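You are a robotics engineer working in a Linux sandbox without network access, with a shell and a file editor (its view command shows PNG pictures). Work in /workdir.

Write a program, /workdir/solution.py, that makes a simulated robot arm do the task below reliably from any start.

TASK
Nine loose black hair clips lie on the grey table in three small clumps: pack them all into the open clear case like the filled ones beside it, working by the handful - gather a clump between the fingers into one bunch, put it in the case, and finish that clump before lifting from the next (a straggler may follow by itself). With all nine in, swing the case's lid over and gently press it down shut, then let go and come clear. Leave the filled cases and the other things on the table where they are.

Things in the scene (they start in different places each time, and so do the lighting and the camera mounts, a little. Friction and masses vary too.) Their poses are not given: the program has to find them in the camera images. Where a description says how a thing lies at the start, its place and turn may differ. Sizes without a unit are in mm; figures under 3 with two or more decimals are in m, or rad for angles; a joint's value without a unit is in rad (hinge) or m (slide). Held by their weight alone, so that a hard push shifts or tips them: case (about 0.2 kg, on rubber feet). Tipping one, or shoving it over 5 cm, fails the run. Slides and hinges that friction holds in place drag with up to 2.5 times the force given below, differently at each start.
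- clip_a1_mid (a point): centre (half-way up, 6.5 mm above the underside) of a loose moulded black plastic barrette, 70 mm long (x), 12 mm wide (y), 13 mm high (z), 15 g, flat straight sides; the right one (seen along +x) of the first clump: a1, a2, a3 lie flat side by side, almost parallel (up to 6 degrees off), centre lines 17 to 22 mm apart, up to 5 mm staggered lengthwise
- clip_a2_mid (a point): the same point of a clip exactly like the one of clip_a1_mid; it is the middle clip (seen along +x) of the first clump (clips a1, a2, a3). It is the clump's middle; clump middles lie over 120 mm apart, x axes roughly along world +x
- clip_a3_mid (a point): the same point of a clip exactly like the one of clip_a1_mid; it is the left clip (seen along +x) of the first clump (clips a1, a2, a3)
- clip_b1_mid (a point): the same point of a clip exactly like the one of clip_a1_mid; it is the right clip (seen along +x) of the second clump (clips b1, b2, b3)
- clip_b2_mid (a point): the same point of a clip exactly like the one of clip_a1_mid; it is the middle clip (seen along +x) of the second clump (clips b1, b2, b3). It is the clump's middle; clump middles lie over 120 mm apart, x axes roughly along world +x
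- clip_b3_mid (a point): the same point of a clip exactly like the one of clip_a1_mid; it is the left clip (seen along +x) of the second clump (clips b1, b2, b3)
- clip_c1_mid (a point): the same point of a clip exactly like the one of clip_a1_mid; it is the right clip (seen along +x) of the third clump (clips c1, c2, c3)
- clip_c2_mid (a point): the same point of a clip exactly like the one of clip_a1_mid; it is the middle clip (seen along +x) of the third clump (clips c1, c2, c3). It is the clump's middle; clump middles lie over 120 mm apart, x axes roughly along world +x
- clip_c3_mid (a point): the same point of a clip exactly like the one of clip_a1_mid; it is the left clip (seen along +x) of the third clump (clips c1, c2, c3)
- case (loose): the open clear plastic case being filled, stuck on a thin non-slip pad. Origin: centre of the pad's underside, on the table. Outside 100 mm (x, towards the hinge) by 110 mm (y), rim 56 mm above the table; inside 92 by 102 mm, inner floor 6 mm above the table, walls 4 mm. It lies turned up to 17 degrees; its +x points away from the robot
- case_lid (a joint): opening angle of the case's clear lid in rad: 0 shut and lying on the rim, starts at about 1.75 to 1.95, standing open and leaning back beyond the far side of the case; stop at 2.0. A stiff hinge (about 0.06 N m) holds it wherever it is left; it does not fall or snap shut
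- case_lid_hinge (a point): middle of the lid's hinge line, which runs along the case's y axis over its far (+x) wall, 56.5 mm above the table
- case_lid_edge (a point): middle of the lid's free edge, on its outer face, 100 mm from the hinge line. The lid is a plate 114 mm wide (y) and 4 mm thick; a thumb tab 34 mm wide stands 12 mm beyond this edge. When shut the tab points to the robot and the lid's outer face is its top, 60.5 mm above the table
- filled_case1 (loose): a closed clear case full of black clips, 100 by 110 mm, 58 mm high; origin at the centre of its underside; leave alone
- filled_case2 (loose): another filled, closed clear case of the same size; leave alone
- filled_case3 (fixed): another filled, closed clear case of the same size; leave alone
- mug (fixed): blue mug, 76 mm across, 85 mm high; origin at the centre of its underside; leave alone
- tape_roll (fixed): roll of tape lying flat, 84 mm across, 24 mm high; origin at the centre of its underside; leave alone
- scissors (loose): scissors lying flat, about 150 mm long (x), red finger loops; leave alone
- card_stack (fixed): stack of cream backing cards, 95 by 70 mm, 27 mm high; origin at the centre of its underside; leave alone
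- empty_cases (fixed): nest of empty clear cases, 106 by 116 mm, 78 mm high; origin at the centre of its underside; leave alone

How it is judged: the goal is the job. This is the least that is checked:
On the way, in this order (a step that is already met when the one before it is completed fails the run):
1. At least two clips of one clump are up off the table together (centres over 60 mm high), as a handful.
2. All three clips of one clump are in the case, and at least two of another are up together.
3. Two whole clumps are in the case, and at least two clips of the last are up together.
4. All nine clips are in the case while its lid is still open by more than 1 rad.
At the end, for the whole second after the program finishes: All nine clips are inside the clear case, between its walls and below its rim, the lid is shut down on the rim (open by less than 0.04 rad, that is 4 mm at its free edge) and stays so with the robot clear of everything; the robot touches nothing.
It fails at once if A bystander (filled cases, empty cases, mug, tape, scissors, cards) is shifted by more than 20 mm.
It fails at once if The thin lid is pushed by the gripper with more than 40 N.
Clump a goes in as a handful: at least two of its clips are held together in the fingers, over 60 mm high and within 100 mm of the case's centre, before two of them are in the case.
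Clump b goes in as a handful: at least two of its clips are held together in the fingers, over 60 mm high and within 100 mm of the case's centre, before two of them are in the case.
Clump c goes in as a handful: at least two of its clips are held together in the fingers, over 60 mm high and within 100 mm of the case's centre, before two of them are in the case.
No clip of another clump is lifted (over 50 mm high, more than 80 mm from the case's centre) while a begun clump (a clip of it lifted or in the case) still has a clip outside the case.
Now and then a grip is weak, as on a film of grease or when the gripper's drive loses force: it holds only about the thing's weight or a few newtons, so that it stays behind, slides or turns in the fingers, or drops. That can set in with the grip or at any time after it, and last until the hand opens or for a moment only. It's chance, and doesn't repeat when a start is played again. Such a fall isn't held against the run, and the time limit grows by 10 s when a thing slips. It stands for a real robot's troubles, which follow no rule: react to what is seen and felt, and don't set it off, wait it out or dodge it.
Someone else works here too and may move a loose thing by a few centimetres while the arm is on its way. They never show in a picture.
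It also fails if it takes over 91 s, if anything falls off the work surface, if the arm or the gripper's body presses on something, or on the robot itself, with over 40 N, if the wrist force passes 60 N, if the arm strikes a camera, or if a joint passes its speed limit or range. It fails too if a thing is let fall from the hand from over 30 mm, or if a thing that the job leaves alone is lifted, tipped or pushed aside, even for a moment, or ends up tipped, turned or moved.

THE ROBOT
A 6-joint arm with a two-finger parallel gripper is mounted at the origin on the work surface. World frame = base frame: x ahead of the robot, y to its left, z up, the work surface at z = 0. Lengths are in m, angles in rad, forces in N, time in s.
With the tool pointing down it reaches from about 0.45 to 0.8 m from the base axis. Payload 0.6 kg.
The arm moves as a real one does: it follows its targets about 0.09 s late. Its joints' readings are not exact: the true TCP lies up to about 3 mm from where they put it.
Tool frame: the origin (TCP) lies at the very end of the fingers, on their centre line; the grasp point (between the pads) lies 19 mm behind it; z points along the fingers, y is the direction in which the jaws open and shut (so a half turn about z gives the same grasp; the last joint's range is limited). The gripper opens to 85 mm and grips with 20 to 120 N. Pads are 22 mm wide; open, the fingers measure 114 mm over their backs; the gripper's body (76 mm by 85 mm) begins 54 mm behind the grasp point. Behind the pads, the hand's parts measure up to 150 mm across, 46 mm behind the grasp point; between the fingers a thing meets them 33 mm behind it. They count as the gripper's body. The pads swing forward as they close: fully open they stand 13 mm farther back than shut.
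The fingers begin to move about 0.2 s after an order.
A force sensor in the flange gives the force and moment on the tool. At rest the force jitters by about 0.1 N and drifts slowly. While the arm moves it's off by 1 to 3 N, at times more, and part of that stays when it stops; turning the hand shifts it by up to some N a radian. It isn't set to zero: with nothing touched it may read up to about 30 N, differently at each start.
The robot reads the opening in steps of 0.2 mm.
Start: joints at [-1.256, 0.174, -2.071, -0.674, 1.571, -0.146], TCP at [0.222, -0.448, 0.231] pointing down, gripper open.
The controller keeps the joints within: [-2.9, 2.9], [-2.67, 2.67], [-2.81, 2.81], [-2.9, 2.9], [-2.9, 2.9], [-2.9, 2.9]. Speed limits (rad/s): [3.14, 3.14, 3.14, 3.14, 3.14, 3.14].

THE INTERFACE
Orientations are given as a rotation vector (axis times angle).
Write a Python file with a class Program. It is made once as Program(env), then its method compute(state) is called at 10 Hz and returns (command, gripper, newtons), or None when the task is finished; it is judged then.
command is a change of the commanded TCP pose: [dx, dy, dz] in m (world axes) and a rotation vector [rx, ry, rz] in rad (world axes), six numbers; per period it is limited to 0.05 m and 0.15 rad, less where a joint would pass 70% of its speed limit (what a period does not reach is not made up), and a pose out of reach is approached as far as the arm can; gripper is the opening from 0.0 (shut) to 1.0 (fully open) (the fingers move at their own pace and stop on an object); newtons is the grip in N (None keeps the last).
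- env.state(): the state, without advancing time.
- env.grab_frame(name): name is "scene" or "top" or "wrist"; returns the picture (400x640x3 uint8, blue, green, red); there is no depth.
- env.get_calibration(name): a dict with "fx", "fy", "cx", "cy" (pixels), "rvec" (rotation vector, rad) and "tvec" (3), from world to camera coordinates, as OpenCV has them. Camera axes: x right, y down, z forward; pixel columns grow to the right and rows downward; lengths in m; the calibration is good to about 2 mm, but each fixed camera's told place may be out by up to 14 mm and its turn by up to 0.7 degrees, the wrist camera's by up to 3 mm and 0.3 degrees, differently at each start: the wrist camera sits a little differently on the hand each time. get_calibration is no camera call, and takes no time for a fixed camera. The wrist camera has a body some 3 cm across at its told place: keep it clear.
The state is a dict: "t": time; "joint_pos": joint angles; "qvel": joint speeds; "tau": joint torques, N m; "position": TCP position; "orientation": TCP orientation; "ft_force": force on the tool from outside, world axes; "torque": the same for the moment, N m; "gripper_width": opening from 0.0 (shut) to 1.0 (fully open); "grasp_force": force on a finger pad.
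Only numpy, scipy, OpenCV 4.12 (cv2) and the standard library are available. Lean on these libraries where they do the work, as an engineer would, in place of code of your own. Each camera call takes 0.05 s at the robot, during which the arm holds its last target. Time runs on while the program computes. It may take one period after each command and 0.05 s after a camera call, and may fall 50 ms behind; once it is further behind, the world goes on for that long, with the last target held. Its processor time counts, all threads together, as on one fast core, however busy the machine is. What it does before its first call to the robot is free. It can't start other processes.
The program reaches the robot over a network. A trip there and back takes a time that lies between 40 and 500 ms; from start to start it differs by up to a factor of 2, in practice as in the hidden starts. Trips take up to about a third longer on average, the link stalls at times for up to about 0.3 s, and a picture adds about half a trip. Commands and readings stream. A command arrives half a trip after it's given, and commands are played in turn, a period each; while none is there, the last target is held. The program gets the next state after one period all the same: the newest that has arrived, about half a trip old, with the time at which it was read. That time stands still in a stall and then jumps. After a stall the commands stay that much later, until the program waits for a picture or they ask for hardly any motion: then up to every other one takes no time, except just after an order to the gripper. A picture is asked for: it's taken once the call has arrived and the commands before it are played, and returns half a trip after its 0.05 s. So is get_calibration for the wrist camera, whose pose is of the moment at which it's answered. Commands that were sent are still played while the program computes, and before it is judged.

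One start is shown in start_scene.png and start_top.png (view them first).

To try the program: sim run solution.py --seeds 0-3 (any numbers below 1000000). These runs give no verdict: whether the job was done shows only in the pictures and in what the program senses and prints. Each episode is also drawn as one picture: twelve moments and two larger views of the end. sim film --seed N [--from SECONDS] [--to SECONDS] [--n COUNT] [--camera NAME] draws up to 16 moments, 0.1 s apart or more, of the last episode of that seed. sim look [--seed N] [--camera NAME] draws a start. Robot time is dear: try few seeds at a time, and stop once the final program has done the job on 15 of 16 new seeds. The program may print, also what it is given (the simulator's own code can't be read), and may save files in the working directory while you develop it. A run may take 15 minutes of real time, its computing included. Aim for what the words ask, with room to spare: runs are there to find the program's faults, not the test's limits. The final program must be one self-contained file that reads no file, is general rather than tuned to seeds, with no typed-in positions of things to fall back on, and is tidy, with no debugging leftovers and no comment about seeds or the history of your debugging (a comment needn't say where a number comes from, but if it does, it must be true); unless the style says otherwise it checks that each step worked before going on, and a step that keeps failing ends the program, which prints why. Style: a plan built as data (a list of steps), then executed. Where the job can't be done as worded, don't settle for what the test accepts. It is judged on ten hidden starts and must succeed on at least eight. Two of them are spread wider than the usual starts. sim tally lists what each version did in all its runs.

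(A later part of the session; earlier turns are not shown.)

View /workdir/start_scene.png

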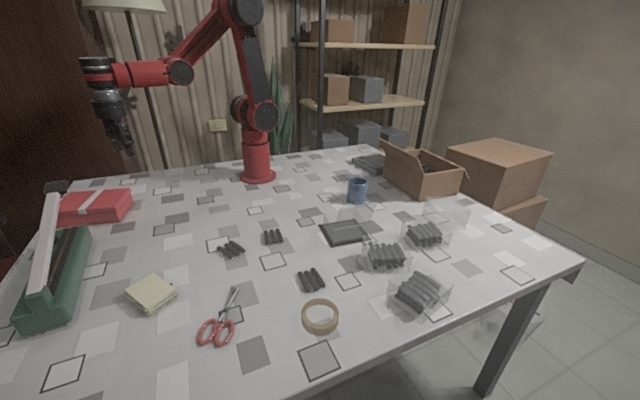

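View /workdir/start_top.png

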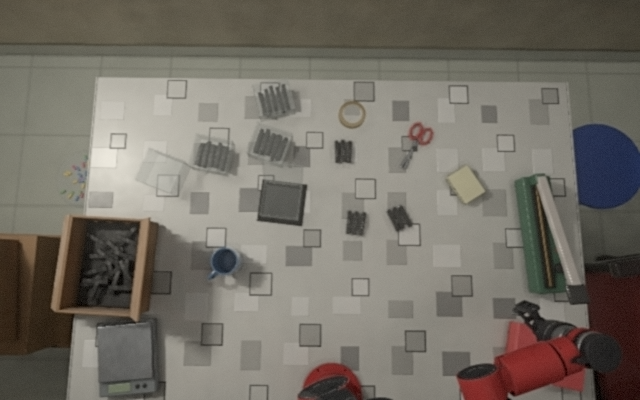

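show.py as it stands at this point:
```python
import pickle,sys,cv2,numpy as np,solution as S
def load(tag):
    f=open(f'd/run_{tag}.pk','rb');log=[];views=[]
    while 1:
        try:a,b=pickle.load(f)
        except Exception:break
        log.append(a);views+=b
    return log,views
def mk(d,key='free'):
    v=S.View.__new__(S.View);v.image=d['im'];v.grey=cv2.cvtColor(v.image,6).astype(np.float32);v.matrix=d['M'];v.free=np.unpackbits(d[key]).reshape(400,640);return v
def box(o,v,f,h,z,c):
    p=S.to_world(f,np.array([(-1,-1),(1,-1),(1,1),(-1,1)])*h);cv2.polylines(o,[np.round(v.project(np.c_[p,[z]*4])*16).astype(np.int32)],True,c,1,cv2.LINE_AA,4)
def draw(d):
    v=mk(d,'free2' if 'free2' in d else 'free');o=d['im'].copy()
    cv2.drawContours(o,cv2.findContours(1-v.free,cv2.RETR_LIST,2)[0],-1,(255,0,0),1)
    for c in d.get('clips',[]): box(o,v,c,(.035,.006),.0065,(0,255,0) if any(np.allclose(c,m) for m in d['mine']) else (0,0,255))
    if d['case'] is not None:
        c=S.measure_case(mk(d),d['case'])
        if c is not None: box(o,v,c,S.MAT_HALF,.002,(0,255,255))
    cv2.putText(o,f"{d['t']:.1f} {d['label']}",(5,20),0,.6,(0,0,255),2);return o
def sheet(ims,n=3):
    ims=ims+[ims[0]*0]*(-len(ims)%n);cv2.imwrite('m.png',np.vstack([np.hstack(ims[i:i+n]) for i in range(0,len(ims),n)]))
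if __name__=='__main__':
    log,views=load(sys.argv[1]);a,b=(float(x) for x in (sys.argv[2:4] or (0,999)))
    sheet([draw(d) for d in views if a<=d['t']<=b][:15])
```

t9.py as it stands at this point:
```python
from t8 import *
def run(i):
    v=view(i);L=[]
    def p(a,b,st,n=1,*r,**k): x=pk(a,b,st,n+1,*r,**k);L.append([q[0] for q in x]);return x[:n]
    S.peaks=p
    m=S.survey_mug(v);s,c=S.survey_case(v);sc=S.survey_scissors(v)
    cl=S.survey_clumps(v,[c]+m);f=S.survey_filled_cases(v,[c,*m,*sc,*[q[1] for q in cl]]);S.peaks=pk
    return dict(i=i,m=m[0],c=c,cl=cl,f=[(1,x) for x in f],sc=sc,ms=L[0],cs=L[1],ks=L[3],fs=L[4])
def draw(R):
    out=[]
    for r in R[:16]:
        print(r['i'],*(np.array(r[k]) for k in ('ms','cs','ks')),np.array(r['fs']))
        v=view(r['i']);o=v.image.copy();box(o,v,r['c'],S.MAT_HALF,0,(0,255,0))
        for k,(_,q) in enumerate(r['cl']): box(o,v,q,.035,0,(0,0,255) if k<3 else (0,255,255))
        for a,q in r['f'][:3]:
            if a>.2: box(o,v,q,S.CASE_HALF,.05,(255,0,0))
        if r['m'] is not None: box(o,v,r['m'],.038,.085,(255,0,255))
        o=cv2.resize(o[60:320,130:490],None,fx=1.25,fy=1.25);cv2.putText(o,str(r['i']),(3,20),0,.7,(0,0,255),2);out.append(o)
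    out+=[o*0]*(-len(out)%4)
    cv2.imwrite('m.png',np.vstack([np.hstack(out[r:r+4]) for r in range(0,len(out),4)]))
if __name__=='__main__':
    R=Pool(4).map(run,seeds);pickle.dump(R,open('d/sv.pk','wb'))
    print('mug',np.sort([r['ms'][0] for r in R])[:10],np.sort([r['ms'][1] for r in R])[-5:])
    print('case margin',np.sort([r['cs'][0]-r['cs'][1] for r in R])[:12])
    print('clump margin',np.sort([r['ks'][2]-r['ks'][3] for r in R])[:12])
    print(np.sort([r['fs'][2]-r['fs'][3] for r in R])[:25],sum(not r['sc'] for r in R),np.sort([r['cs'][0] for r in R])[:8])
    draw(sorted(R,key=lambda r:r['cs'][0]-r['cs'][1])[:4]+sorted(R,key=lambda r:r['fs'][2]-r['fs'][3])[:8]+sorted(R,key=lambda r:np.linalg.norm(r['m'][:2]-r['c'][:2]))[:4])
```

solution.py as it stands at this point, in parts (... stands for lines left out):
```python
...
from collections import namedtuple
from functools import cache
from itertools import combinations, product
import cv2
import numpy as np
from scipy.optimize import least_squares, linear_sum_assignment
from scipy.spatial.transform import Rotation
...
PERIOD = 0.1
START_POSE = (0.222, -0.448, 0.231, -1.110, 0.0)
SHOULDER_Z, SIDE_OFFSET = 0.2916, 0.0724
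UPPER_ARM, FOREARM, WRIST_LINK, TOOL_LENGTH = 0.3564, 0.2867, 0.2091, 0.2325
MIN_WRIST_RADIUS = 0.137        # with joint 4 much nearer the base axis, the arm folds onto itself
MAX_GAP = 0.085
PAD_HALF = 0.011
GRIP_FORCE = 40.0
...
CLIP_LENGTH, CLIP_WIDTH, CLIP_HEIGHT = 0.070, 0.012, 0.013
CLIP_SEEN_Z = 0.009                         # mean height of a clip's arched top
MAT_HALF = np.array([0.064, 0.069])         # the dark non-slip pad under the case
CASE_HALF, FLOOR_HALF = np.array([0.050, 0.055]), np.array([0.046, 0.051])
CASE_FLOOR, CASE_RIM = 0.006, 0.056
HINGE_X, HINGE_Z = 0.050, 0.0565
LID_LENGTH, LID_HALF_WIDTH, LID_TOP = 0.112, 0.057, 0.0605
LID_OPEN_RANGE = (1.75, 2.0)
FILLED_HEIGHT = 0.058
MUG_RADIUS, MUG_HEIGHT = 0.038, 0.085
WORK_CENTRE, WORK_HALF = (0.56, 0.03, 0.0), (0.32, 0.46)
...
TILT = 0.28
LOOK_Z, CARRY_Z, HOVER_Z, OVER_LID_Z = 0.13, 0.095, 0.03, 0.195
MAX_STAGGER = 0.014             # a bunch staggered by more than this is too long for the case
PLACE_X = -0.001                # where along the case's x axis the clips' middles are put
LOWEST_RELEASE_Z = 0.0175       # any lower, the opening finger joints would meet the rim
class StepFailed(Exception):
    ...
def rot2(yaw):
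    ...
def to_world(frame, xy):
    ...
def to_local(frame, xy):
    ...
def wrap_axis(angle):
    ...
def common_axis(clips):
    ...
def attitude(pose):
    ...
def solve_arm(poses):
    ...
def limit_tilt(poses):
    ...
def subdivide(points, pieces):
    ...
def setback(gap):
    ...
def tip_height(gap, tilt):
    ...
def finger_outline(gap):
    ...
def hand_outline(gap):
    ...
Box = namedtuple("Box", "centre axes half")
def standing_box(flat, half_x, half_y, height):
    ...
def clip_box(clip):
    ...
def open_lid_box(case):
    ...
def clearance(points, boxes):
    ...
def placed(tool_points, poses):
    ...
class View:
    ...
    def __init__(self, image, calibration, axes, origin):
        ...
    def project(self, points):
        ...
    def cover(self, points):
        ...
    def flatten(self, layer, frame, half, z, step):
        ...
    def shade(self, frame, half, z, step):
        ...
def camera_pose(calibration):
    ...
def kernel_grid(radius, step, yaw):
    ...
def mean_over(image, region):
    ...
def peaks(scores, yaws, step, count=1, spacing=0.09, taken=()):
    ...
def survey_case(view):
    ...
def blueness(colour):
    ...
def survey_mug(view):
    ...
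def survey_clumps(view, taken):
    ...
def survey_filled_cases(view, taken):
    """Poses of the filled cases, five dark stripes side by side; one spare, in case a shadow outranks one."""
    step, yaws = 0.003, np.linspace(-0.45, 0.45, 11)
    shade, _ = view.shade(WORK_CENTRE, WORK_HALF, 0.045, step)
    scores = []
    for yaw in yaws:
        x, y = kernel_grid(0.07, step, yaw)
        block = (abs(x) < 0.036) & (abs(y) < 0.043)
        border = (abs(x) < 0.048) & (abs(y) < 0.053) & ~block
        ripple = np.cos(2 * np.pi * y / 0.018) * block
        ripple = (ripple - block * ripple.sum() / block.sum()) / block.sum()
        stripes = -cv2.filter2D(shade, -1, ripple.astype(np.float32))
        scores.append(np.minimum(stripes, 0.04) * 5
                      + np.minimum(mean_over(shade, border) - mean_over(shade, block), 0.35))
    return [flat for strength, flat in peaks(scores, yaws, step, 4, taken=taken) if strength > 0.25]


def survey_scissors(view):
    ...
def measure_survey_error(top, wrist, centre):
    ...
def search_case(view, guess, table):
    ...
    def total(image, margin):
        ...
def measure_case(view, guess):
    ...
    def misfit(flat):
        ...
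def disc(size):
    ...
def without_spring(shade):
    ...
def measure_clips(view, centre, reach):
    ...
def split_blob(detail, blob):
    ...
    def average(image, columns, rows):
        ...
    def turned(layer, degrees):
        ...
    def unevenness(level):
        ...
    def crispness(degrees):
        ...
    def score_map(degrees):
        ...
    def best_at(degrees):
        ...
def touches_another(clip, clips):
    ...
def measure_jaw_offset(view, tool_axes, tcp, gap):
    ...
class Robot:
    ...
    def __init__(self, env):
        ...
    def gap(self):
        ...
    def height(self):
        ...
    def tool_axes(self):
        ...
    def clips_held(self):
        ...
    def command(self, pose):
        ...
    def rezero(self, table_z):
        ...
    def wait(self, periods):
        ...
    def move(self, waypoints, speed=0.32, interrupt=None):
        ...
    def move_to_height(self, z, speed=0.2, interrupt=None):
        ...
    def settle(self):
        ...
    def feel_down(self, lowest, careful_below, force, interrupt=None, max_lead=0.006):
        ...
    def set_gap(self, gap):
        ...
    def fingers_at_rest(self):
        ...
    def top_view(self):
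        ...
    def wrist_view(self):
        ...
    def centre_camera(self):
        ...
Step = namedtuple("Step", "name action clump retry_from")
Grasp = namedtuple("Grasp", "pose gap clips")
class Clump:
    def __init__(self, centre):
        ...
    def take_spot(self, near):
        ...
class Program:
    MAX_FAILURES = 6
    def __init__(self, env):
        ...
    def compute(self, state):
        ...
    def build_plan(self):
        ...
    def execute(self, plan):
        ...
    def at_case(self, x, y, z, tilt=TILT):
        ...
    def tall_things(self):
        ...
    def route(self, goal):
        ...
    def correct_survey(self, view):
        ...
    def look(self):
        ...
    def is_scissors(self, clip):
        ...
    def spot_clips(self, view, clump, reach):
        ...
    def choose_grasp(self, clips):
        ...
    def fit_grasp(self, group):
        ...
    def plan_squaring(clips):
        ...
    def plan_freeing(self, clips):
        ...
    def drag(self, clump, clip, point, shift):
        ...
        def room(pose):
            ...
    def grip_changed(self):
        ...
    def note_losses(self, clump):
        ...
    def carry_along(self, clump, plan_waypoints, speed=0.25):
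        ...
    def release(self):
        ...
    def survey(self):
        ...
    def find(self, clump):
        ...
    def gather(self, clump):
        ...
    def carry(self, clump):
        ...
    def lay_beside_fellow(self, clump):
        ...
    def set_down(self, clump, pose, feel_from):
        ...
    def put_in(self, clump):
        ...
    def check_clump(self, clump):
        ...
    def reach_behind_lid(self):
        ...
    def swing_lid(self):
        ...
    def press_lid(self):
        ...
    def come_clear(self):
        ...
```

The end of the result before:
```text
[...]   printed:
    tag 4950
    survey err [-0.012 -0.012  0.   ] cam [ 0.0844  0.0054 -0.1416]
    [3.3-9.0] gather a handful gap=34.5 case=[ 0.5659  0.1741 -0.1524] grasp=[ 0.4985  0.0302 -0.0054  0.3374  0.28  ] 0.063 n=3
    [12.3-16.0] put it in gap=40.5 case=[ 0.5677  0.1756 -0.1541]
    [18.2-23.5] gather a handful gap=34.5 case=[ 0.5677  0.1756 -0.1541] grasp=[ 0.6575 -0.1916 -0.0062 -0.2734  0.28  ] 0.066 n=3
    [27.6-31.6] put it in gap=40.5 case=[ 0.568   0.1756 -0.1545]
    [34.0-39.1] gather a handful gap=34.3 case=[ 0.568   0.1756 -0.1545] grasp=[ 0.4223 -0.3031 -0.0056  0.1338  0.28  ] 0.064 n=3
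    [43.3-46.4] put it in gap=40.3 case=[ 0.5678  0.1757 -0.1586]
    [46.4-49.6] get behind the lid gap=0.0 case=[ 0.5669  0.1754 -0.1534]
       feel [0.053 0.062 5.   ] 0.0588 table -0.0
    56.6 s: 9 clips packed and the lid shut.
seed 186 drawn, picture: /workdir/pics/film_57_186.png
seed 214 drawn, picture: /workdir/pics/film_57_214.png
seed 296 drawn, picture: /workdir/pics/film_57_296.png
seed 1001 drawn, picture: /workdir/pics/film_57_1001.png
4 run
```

```bash
cd /workdir && python3 - <<'E'
s=open('solution.py').read()
def rep(a,b):
    global s
    assert s.count(a)==1,a
    s=s.replace(a,b)
rep("peaks(scores, yaws, step, 4, taken=taken) if strength > 0.25]","peaks(scores, yaws, step, 3, taken=taken) if strength > 0.1]")
rep('"""Poses of the filled cases, five dark stripes side by side; one spare, in case a shadow outranks one."""','"""Poses of the filled cases: five dark stripes side by side."""')
rep(s[s.index("        ripple = np.cos(2"):s.index("    return [flat for strength, flat in peaks(scores, yaws, step, 3")],'''        stripe = np.cos(2 * np.pi * y / 0.018) > 0
        stripes = np.min([mean_over(shade, half & ~stripe) - mean_over(shade, half & stripe)
                          for half in (block & (y > 0), block & (y < 0))], 0)
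        scores.append(2 * np.minimum(stripes, 0.1)
                      + np.minimum(mean_over(shade, border) - mean_over(shade, block), 0.25))
''')
open('solution.py','w').write(s)
t=open('t9.py').read()
t=t[:t.index("    draw(sorted")]+"    draw(sorted(R,key=lambda r:r['fs'][2]-r['fs'][3])[:16]);v=view(1);import time;t=time.process_time();S.survey_filled_cases(v,[]);print(time.process_time()-t)\n"
open('t9.py','w').write(t)
E
python3 t9.py
```

View /workdir/m.png

```text
mug [0.07 0.08 0.09 0.1  0.12 0.12 0.13 0.13 0.14 0.16] [0.03 0.03 0.03 0.03 0.03]
case margin [0.12 0.17 0.18 0.18 0.2  0.21 0.21 0.21 0.21 0.21 0.22 0.22]
clump margin [0.1  0.15 0.16 0.17 0.17 0.21 0.21 0.21 0.23 0.23 0.23 0.25]
[0.   0.01 0.01 0.01 0.02 0.02 0.02 0.02 0.03 0.03 0.04 0.04 0.04 0.05 0.05 0.05 0.06 0.06 0.06 0.06 0.06 0.06 0.06 0.06 0.06] 0 [0.31 0.32 0.35 0.35 0.36 0.36 0.37 0.37]
6 [0.18 0.02] [0.43 0.17] [0.74 0.69 0.63 0.34] [0.38 0.32 0.23 0.23]
188 [0.19 0.03] [0.42 0.14] [0.96 0.94 0.92 0.35] [0.45 0.39 0.25 0.24]
274 [0.19 0.02] [0.4  0.09] [0.84 0.56 0.54 0.29] [0.32 0.22 0.17 0.17]
191 [0.09 0.03] [0.37 0.14] [0.9  0.89 0.82 0.3 ] [0.45 0.35 0.26 0.24]
138 [0.18 0.02] [0.37 0.12] [0.6 0.6 0.6 0.3] [0.39 0.29 0.23 0.21]
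290 [0.18 0.02] [0.44 0.13] [0.79 0.78 0.77 0.34] [0.38 0.32 0.28 0.26]
296 [0.18 0.02] [0.39 0.09] [0.65 0.63 0.41 0.25] [0.26 0.25 0.21 0.19]
127 [0.19 0.02] [0.45 0.12] [0.74 0.68 0.65 0.3 ] [0.36 0.35 0.23 0.21]
180 [0.19 0.03] [0.46 0.12] [0.9  0.83 0.82 0.31] [0.43 0.43 0.29 0.27]
186 [0.17 0.02] [0.44 0.1 ] [0.79 0.71 0.67 0.28] [0.4  0.32 0.26 0.22]
212 [0.18 0.02] [0.44 0.1 ] [0.61 0.6  0.52 0.29] [0.37 0.28 0.23 0.19]
177 [0.08 0.02] [0.39 0.16] [1.12 0.79 0.5  0.27] [0.43 0.27 0.27 0.23]
207 [0.18 0.03] [0.4  0.19] [0.95 0.9  0.85 0.3 ] [0.44 0.37 0.33 0.29]
267 [0.18 0.03] [0.47 0.19] [0.98 0.93 0.83 0.33] [0.43 0.4  0.28 0.23]
228 [0.18 0.02] [0.43 0.15] [0.8  0.74 0.59 0.36] [0.31 0.29 0.27 0.22]
104 [0.19 0.02] [0.43 0.15] [0.97 0.93 0.8  0.31] [0.38 0.38 0.31 0.25]
0.20313617500000003
```

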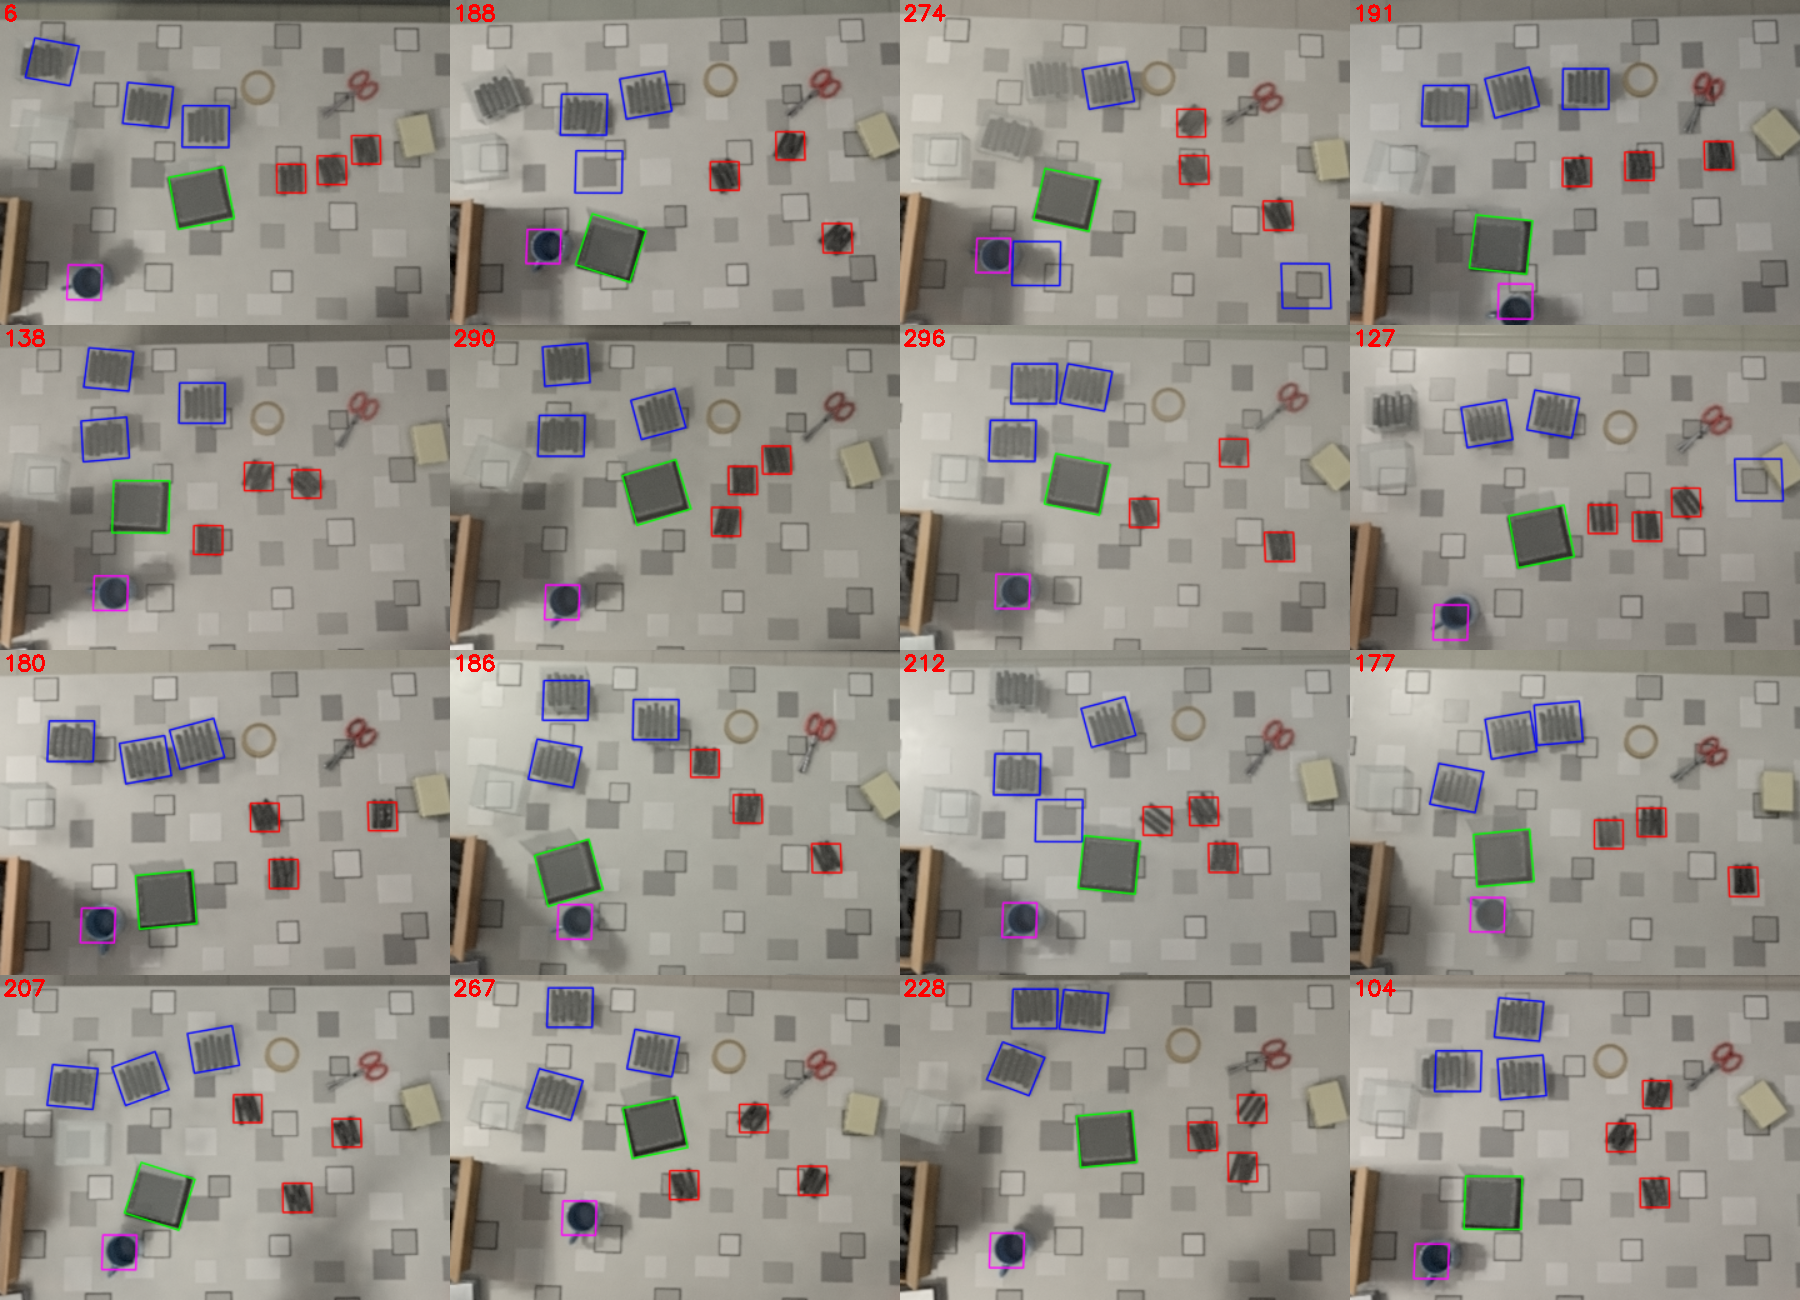

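```bash
cd /workdir && sed -i 's/taken=taken) if strength > 0.1\]/taken=taken) if strength > 0.25]/' solution.py && python3 -m pyflakes solution.py; awk 'length>120' solution.py; sim run solution.py --seeds 2001-2008
```

```text
seed 2001: ran (56.72 s, 1.87 s of it while the program computed)
  peaks (forces smoothed over 0.04 s; joint_speed as a share of its limit): {'wrist_N': 14.47, 'joint_speed': 0.47}
  printed:
    55.3 s: 9 clips packed and the lid shut.
seed 2002: ran (61.4 s, 1.86 s of it while the program computed)
  peaks (forces smoothed over 0.04 s; joint_speed as a share of its limit): {'wrist_N': 15.65, 'joint_speed': 0.46}
  printed:
    59.9 s: 9 clips packed and the lid shut.
seed 2003: ran (58.28 s, 1.78 s of it while the program computed)
  peaks (forces smoothed over 0.04 s; joint_speed as a share of its limit): {'wrist_N': 15.2, 'joint_speed': 0.42}
  printed:
    56.9 s: 9 clips packed and the lid shut.
seed 2004: ran (54.13 s, 1.81 s of it while the program computed)
  peaks (forces smoothed over 0.04 s; joint_speed as a share of its limit): {'wrist_N': 13.44, 'joint_speed': 0.47}; upsets: ['case was moved 35 mm at 3.5 s']
  printed:
    52.7 s: 9 clips packed and the lid shut.
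seed 2005: ran (55.28 s, 1.96 s of it while the program computed)
  peaks (forces smoothed over 0.04 s; joint_speed as a share of its limit): {'wrist_N': 15.37, 'joint_speed': 0.41}; upsets: ['case was moved 27 mm at 10.3 s']
  printed:
    53.9 s: 9 clips packed and the lid shut.
seed 2006: ran (61.28 s, 1.93 s of it while the program computed)
  peaks (forces smoothed over 0.04 s; joint_speed as a share of its limit): {'wrist_N': 16.1, 'joint_speed': 0.43}; upsets: ['case was moved 24 mm at 4.1 s']
  printed:
    59.8 s: 9 clips packed and the lid shut.
seed 2007: ran (57.72 s, 1.73 s of it while the program computed)
  peaks (forces smoothed over 0.04 s; joint_speed as a share of its limit): {'wrist_N': 15.88, 'joint_speed': 0.43}; upsets: ['case was moved 34 mm at 5.8 s']
  printed:
    56.3 s: 9 clips packed and the lid shut.
seed 2008: ran (57.38 s, 1.93 s of it while the program computed)
  peaks (forces smoothed over 0.04 s; joint_speed as a share of its limit): {'wrist_N': 13.24, 'joint_speed': 0.44}
  printed:
    56.0 s: 9 clips packed and the lid shut.
seed 2001 drawn, picture: /workdir/pics/film_65_2001.png
seed 2002 drawn, picture: /workdir/pics/film_65_2002.png
seed 2003 drawn, picture: /workdir/pics/film_65_2003.png
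seed 2004 drawn, picture: /workdir/pics/film_65_2004.png
seed 2005 drawn, picture: /workdir/pics/film_65_2005.png
seed 2006 drawn, picture: /workdir/pics/film_65_2006.png
seed 2007 drawn, picture: /workdir/pics/film_65_2007.png
seed 2008 drawn, picture: /workdir/pics/film_65_2008.png
8 run
```

```bash
cd /workdir && cat ends.py; python3 ends.py pics/film_65_*.png
```

View /workdir/m.png

```text
import sys,cv2,glob,numpy as np
from show import sheet
o=[]
for f in sys.argv[1:]:
    im=cv2.imread(f)[675:,:600][20:330,130:470];im=cv2.resize(im,(476,434),interpolation=2);cv2.putText(im,f[10:-4],(5,25),0,.8,(0,0,255),2);o.append(im)
sheet(o,4)
```

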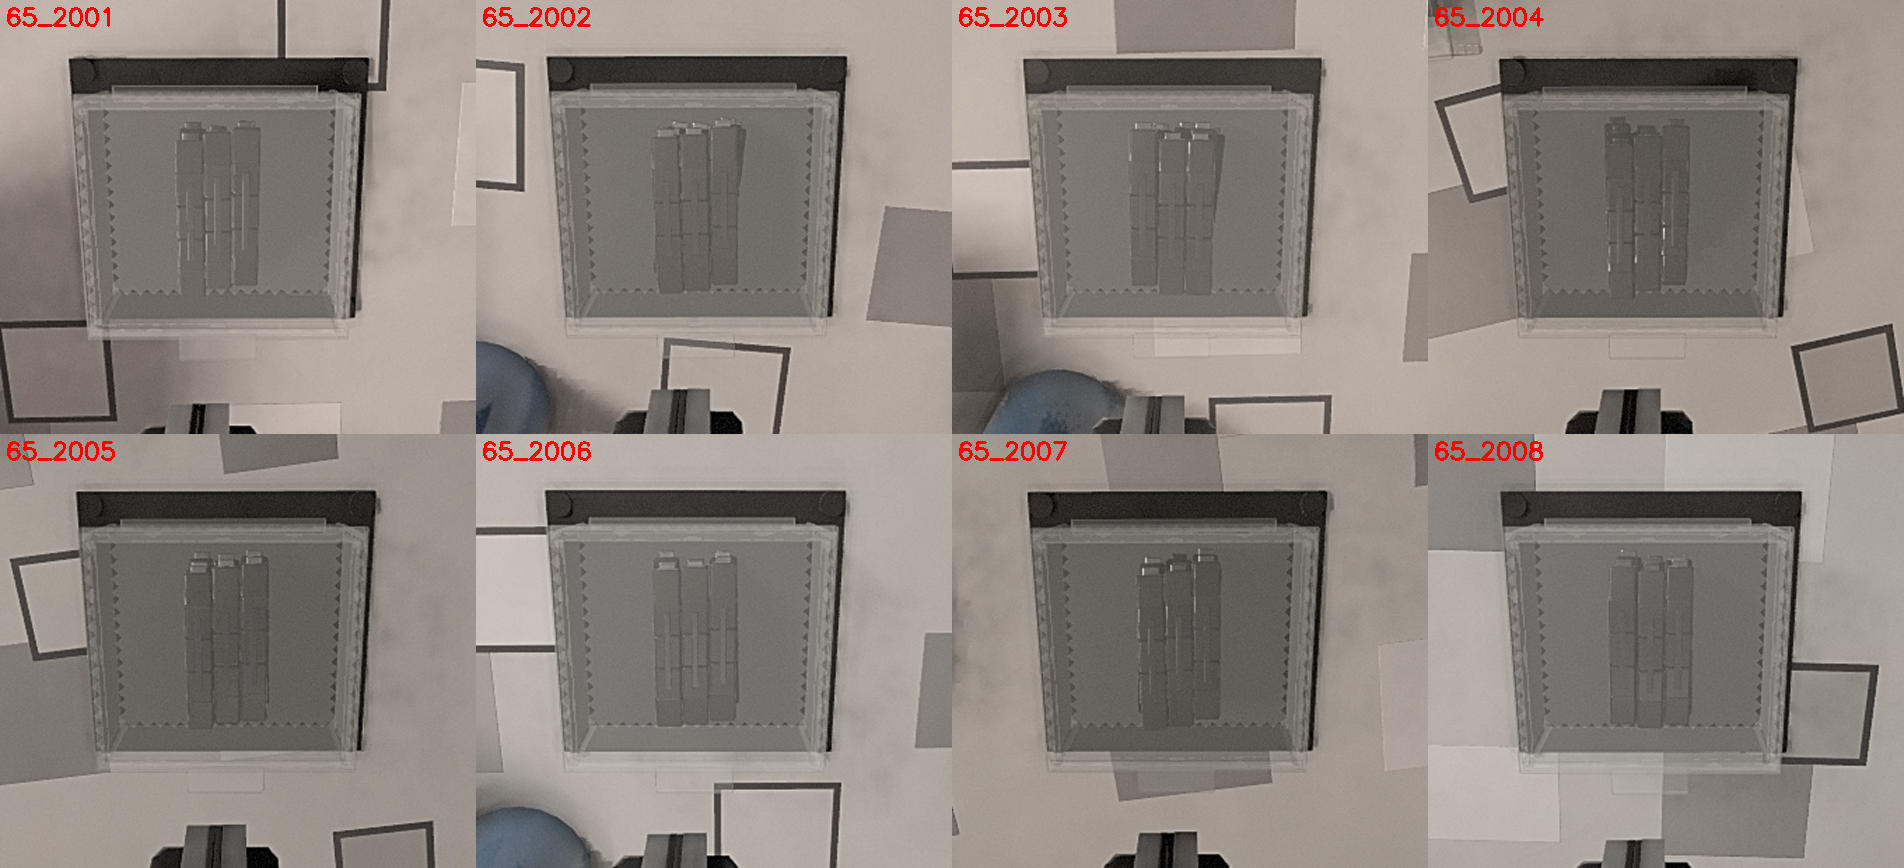

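```bash
cd /workdir && sim run solution.py --seeds 2009-2016 | tee out.txt | grep -v drawn; python3 ends.py $(grep drawn out.txt | sed 's/.*workdir\///'); python3 - <<'E'
import cv2,glob,numpy as np
from show import sheet
a=cv2.imread('m.png');cv2.imwrite('m0.png',a)
sheet([cv2.resize(cv2.imread(f)[675:,600:][60:340,100:520],(480,320)) for f in sorted(glob.glob('pics/film_*_20[01]?.png'),key=lambda f:f[-8:])],4)
E
sim tally | tail -4
```

View /workdir/m0.png

View /workdir/m.png

```text
seed 2009: ran (58.04 s, 1.89 s of it while the program computed)
  peaks (forces smoothed over 0.04 s; joint_speed as a share of its limit): {'wrist_N': 12.59, 'joint_speed': 0.46}; upsets: ['case was moved 31 mm at 2.8 s']
  printed:
    56.6 s: 9 clips packed and the lid shut.
seed 2010: ran (58.18 s, 1.8 s of it while the program computed)
  peaks (forces smoothed over 0.04 s; joint_speed as a share of its limit): {'wrist_N': 16.85, 'joint_speed': 0.44}
  printed:
    56.8 s: 9 clips packed and the lid shut.
seed 2011: ran (56.91 s, 1.77 s of it while the program computed)
  peaks (forces smoothed over 0.04 s; joint_speed as a share of its limit): {'wrist_N': 14.16, 'joint_speed': 0.42}; upsets: ['case was moved 30 mm at 10.7 s']
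  printed:
    55.5 s: 9 clips packed and the lid shut.
seed 2012: ran (58.49 s, 1.77 s of it while the program computed)
  peaks (forces smoothed over 0.04 s; joint_speed as a share of its limit): {'wrist_N': 13.91, 'joint_speed': 0.46}
  printed:
    57.0 s: 9 clips packed and the lid shut.
seed 2013: ran (56.28 s, 1.76 s of it while the program computed)
  peaks (forces smoothed over 0.04 s; joint_speed as a share of its limit): {'wrist_N': 15.06, 'joint_speed': 0.4}; upsets: ['case was moved 24 mm at 10.1 s']
  printed:
    54.9 s: 9 clips packed and the lid shut.
seed 2014: ran (60.77 s, 1.71 s of it while the program computed)
  peaks (forces smoothed over 0.04 s; joint_speed as a share of its limit): {'wrist_N': 17.46, 'joint_speed': 0.48}; upsets: ['case was moved 28 mm at 4.6 s']
  printed:
    59.4 s: 9 clips packed and the lid shut.
seed 2015: ran (55.23 s, 1.88 s of it while the program computed)
  peaks (forces smoothed over 0.04 s; joint_speed as a share of its limit): {'wrist_N': 15.58, 'joint_speed': 0.45}; upsets: ['case was moved 31 mm at 4.9 s']
  printed:
    53.8 s: 9 clips packed and the lid shut.
seed 2016: ran (59.02 s, 1.91 s of it while the program computed)
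  peaks (forces smoothed over 0.04 s; joint_speed as a share of its limit): {'wrist_N': 16.76, 'joint_speed': 0.45}; upsets: ['case was moved 34 mm at 4.3 s']
  printed:
    57.6 s: 9 clips packed and the lid shut.
8 run
version 25, dev.py: 1 runs, on seeds 11; peak wrist force 13 N, highest fall 4 mm, largest shift of a thing to be left alone 0 mm
version 26, solution.py: 8 runs, on seeds 1001-1008; peak wrist force 60 N, highest fall 6 mm, largest shift of a thing to be left alone 0 mm
version 27, dev.py: 4 runs, on seeds 186,214,296,1001; peak wrist force 18 N, highest fall 6 mm, largest shift of a thing to be left alone 0 mm
version 28, solution.py as it stands: 16 runs, on seeds 2001-2016; peak wrist force 18 N, highest fall 5 mm, largest shift of a thing to be left alone 0 mm
```

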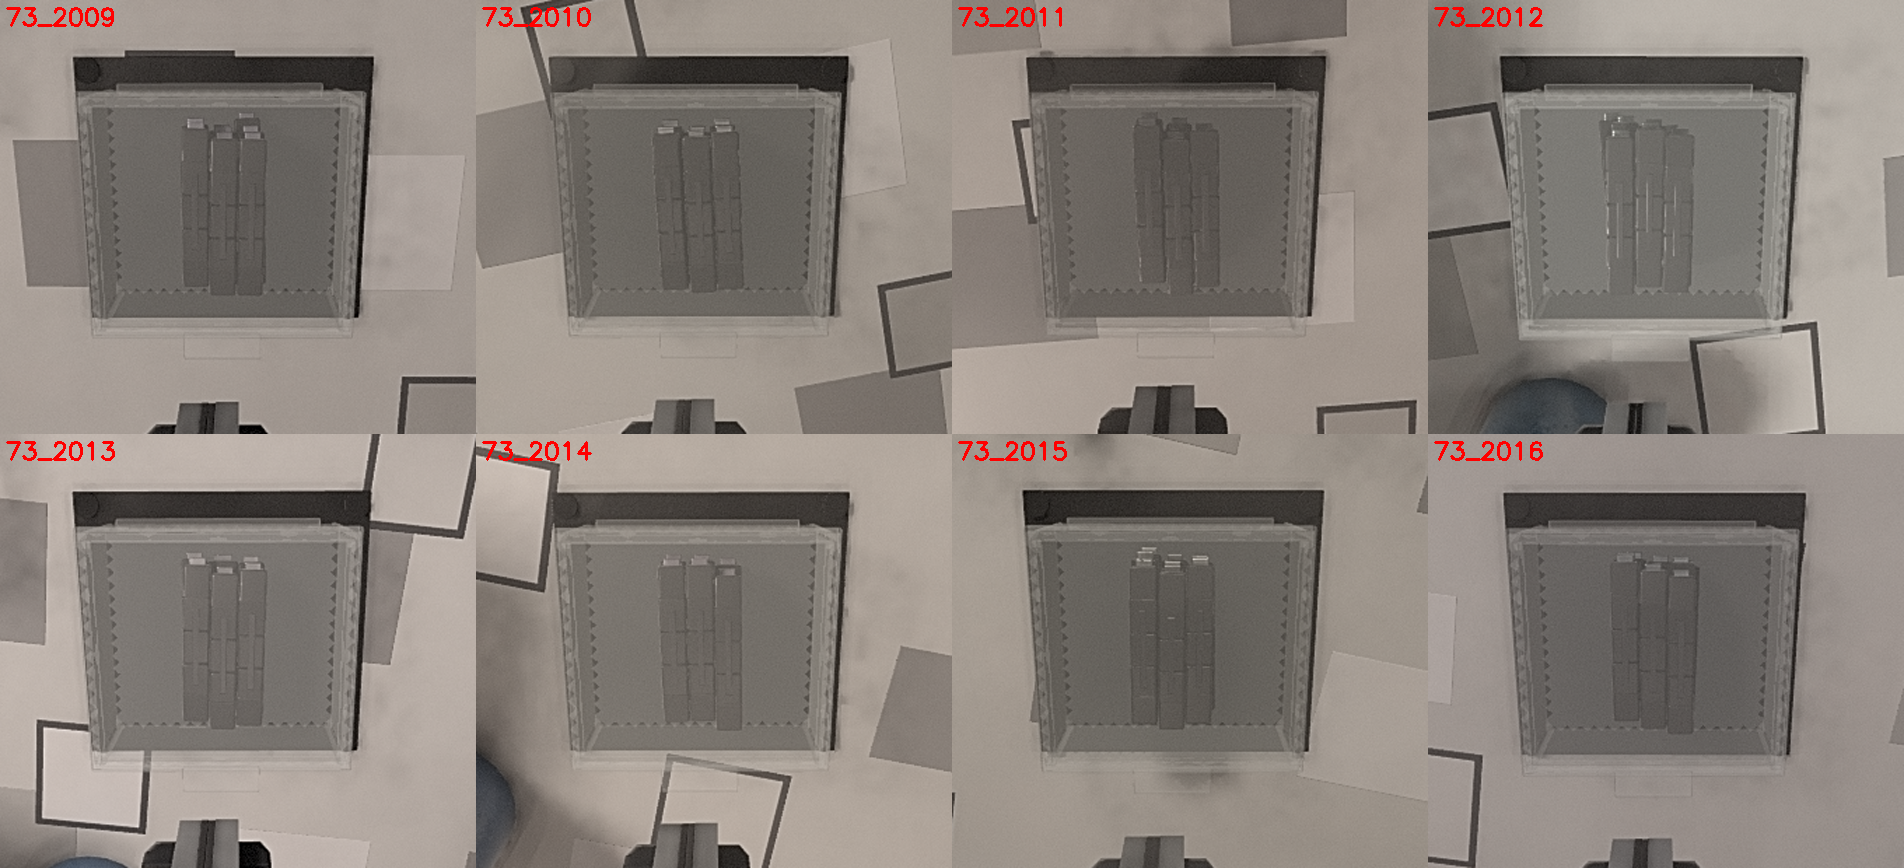

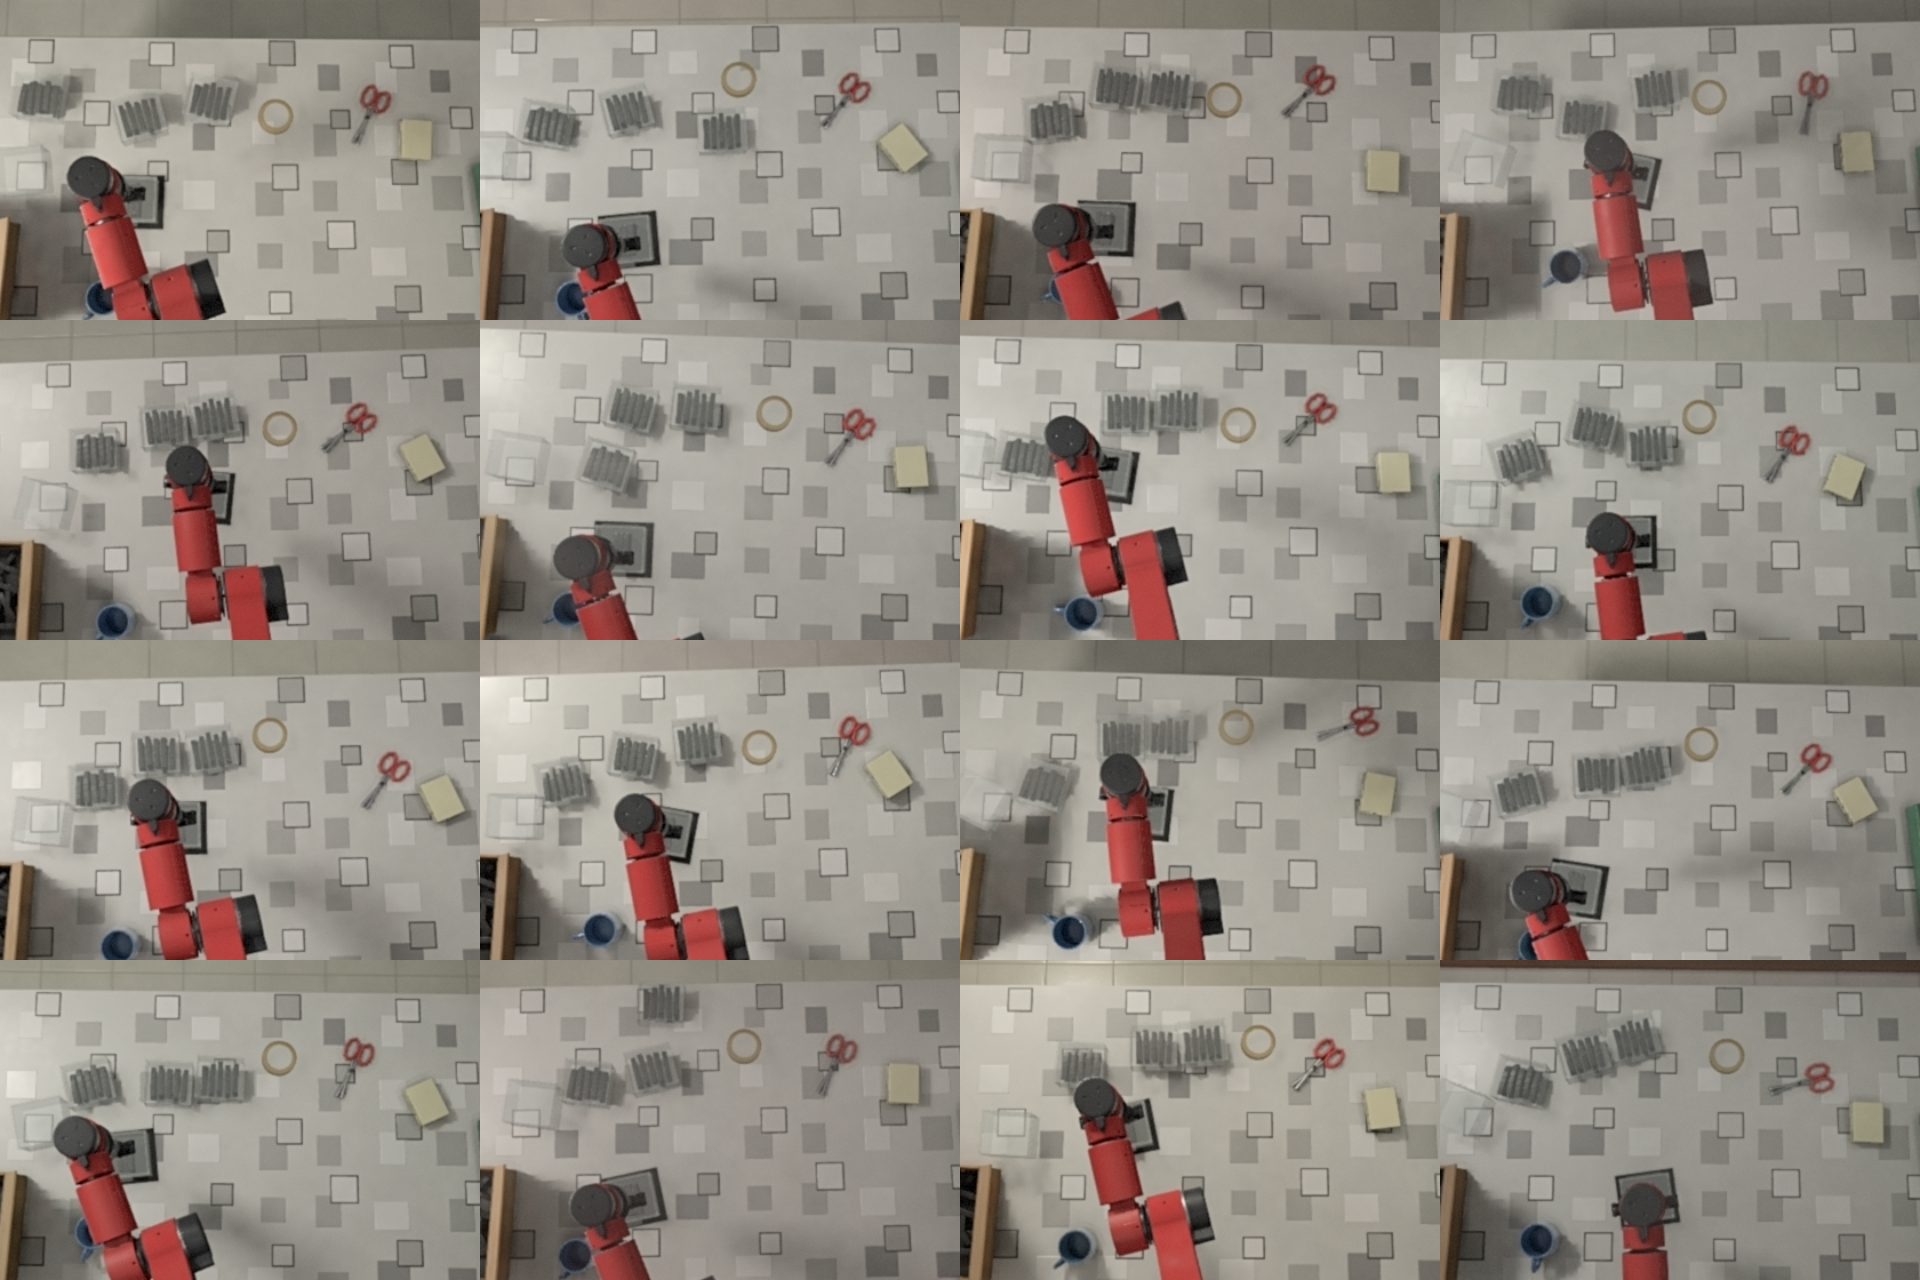

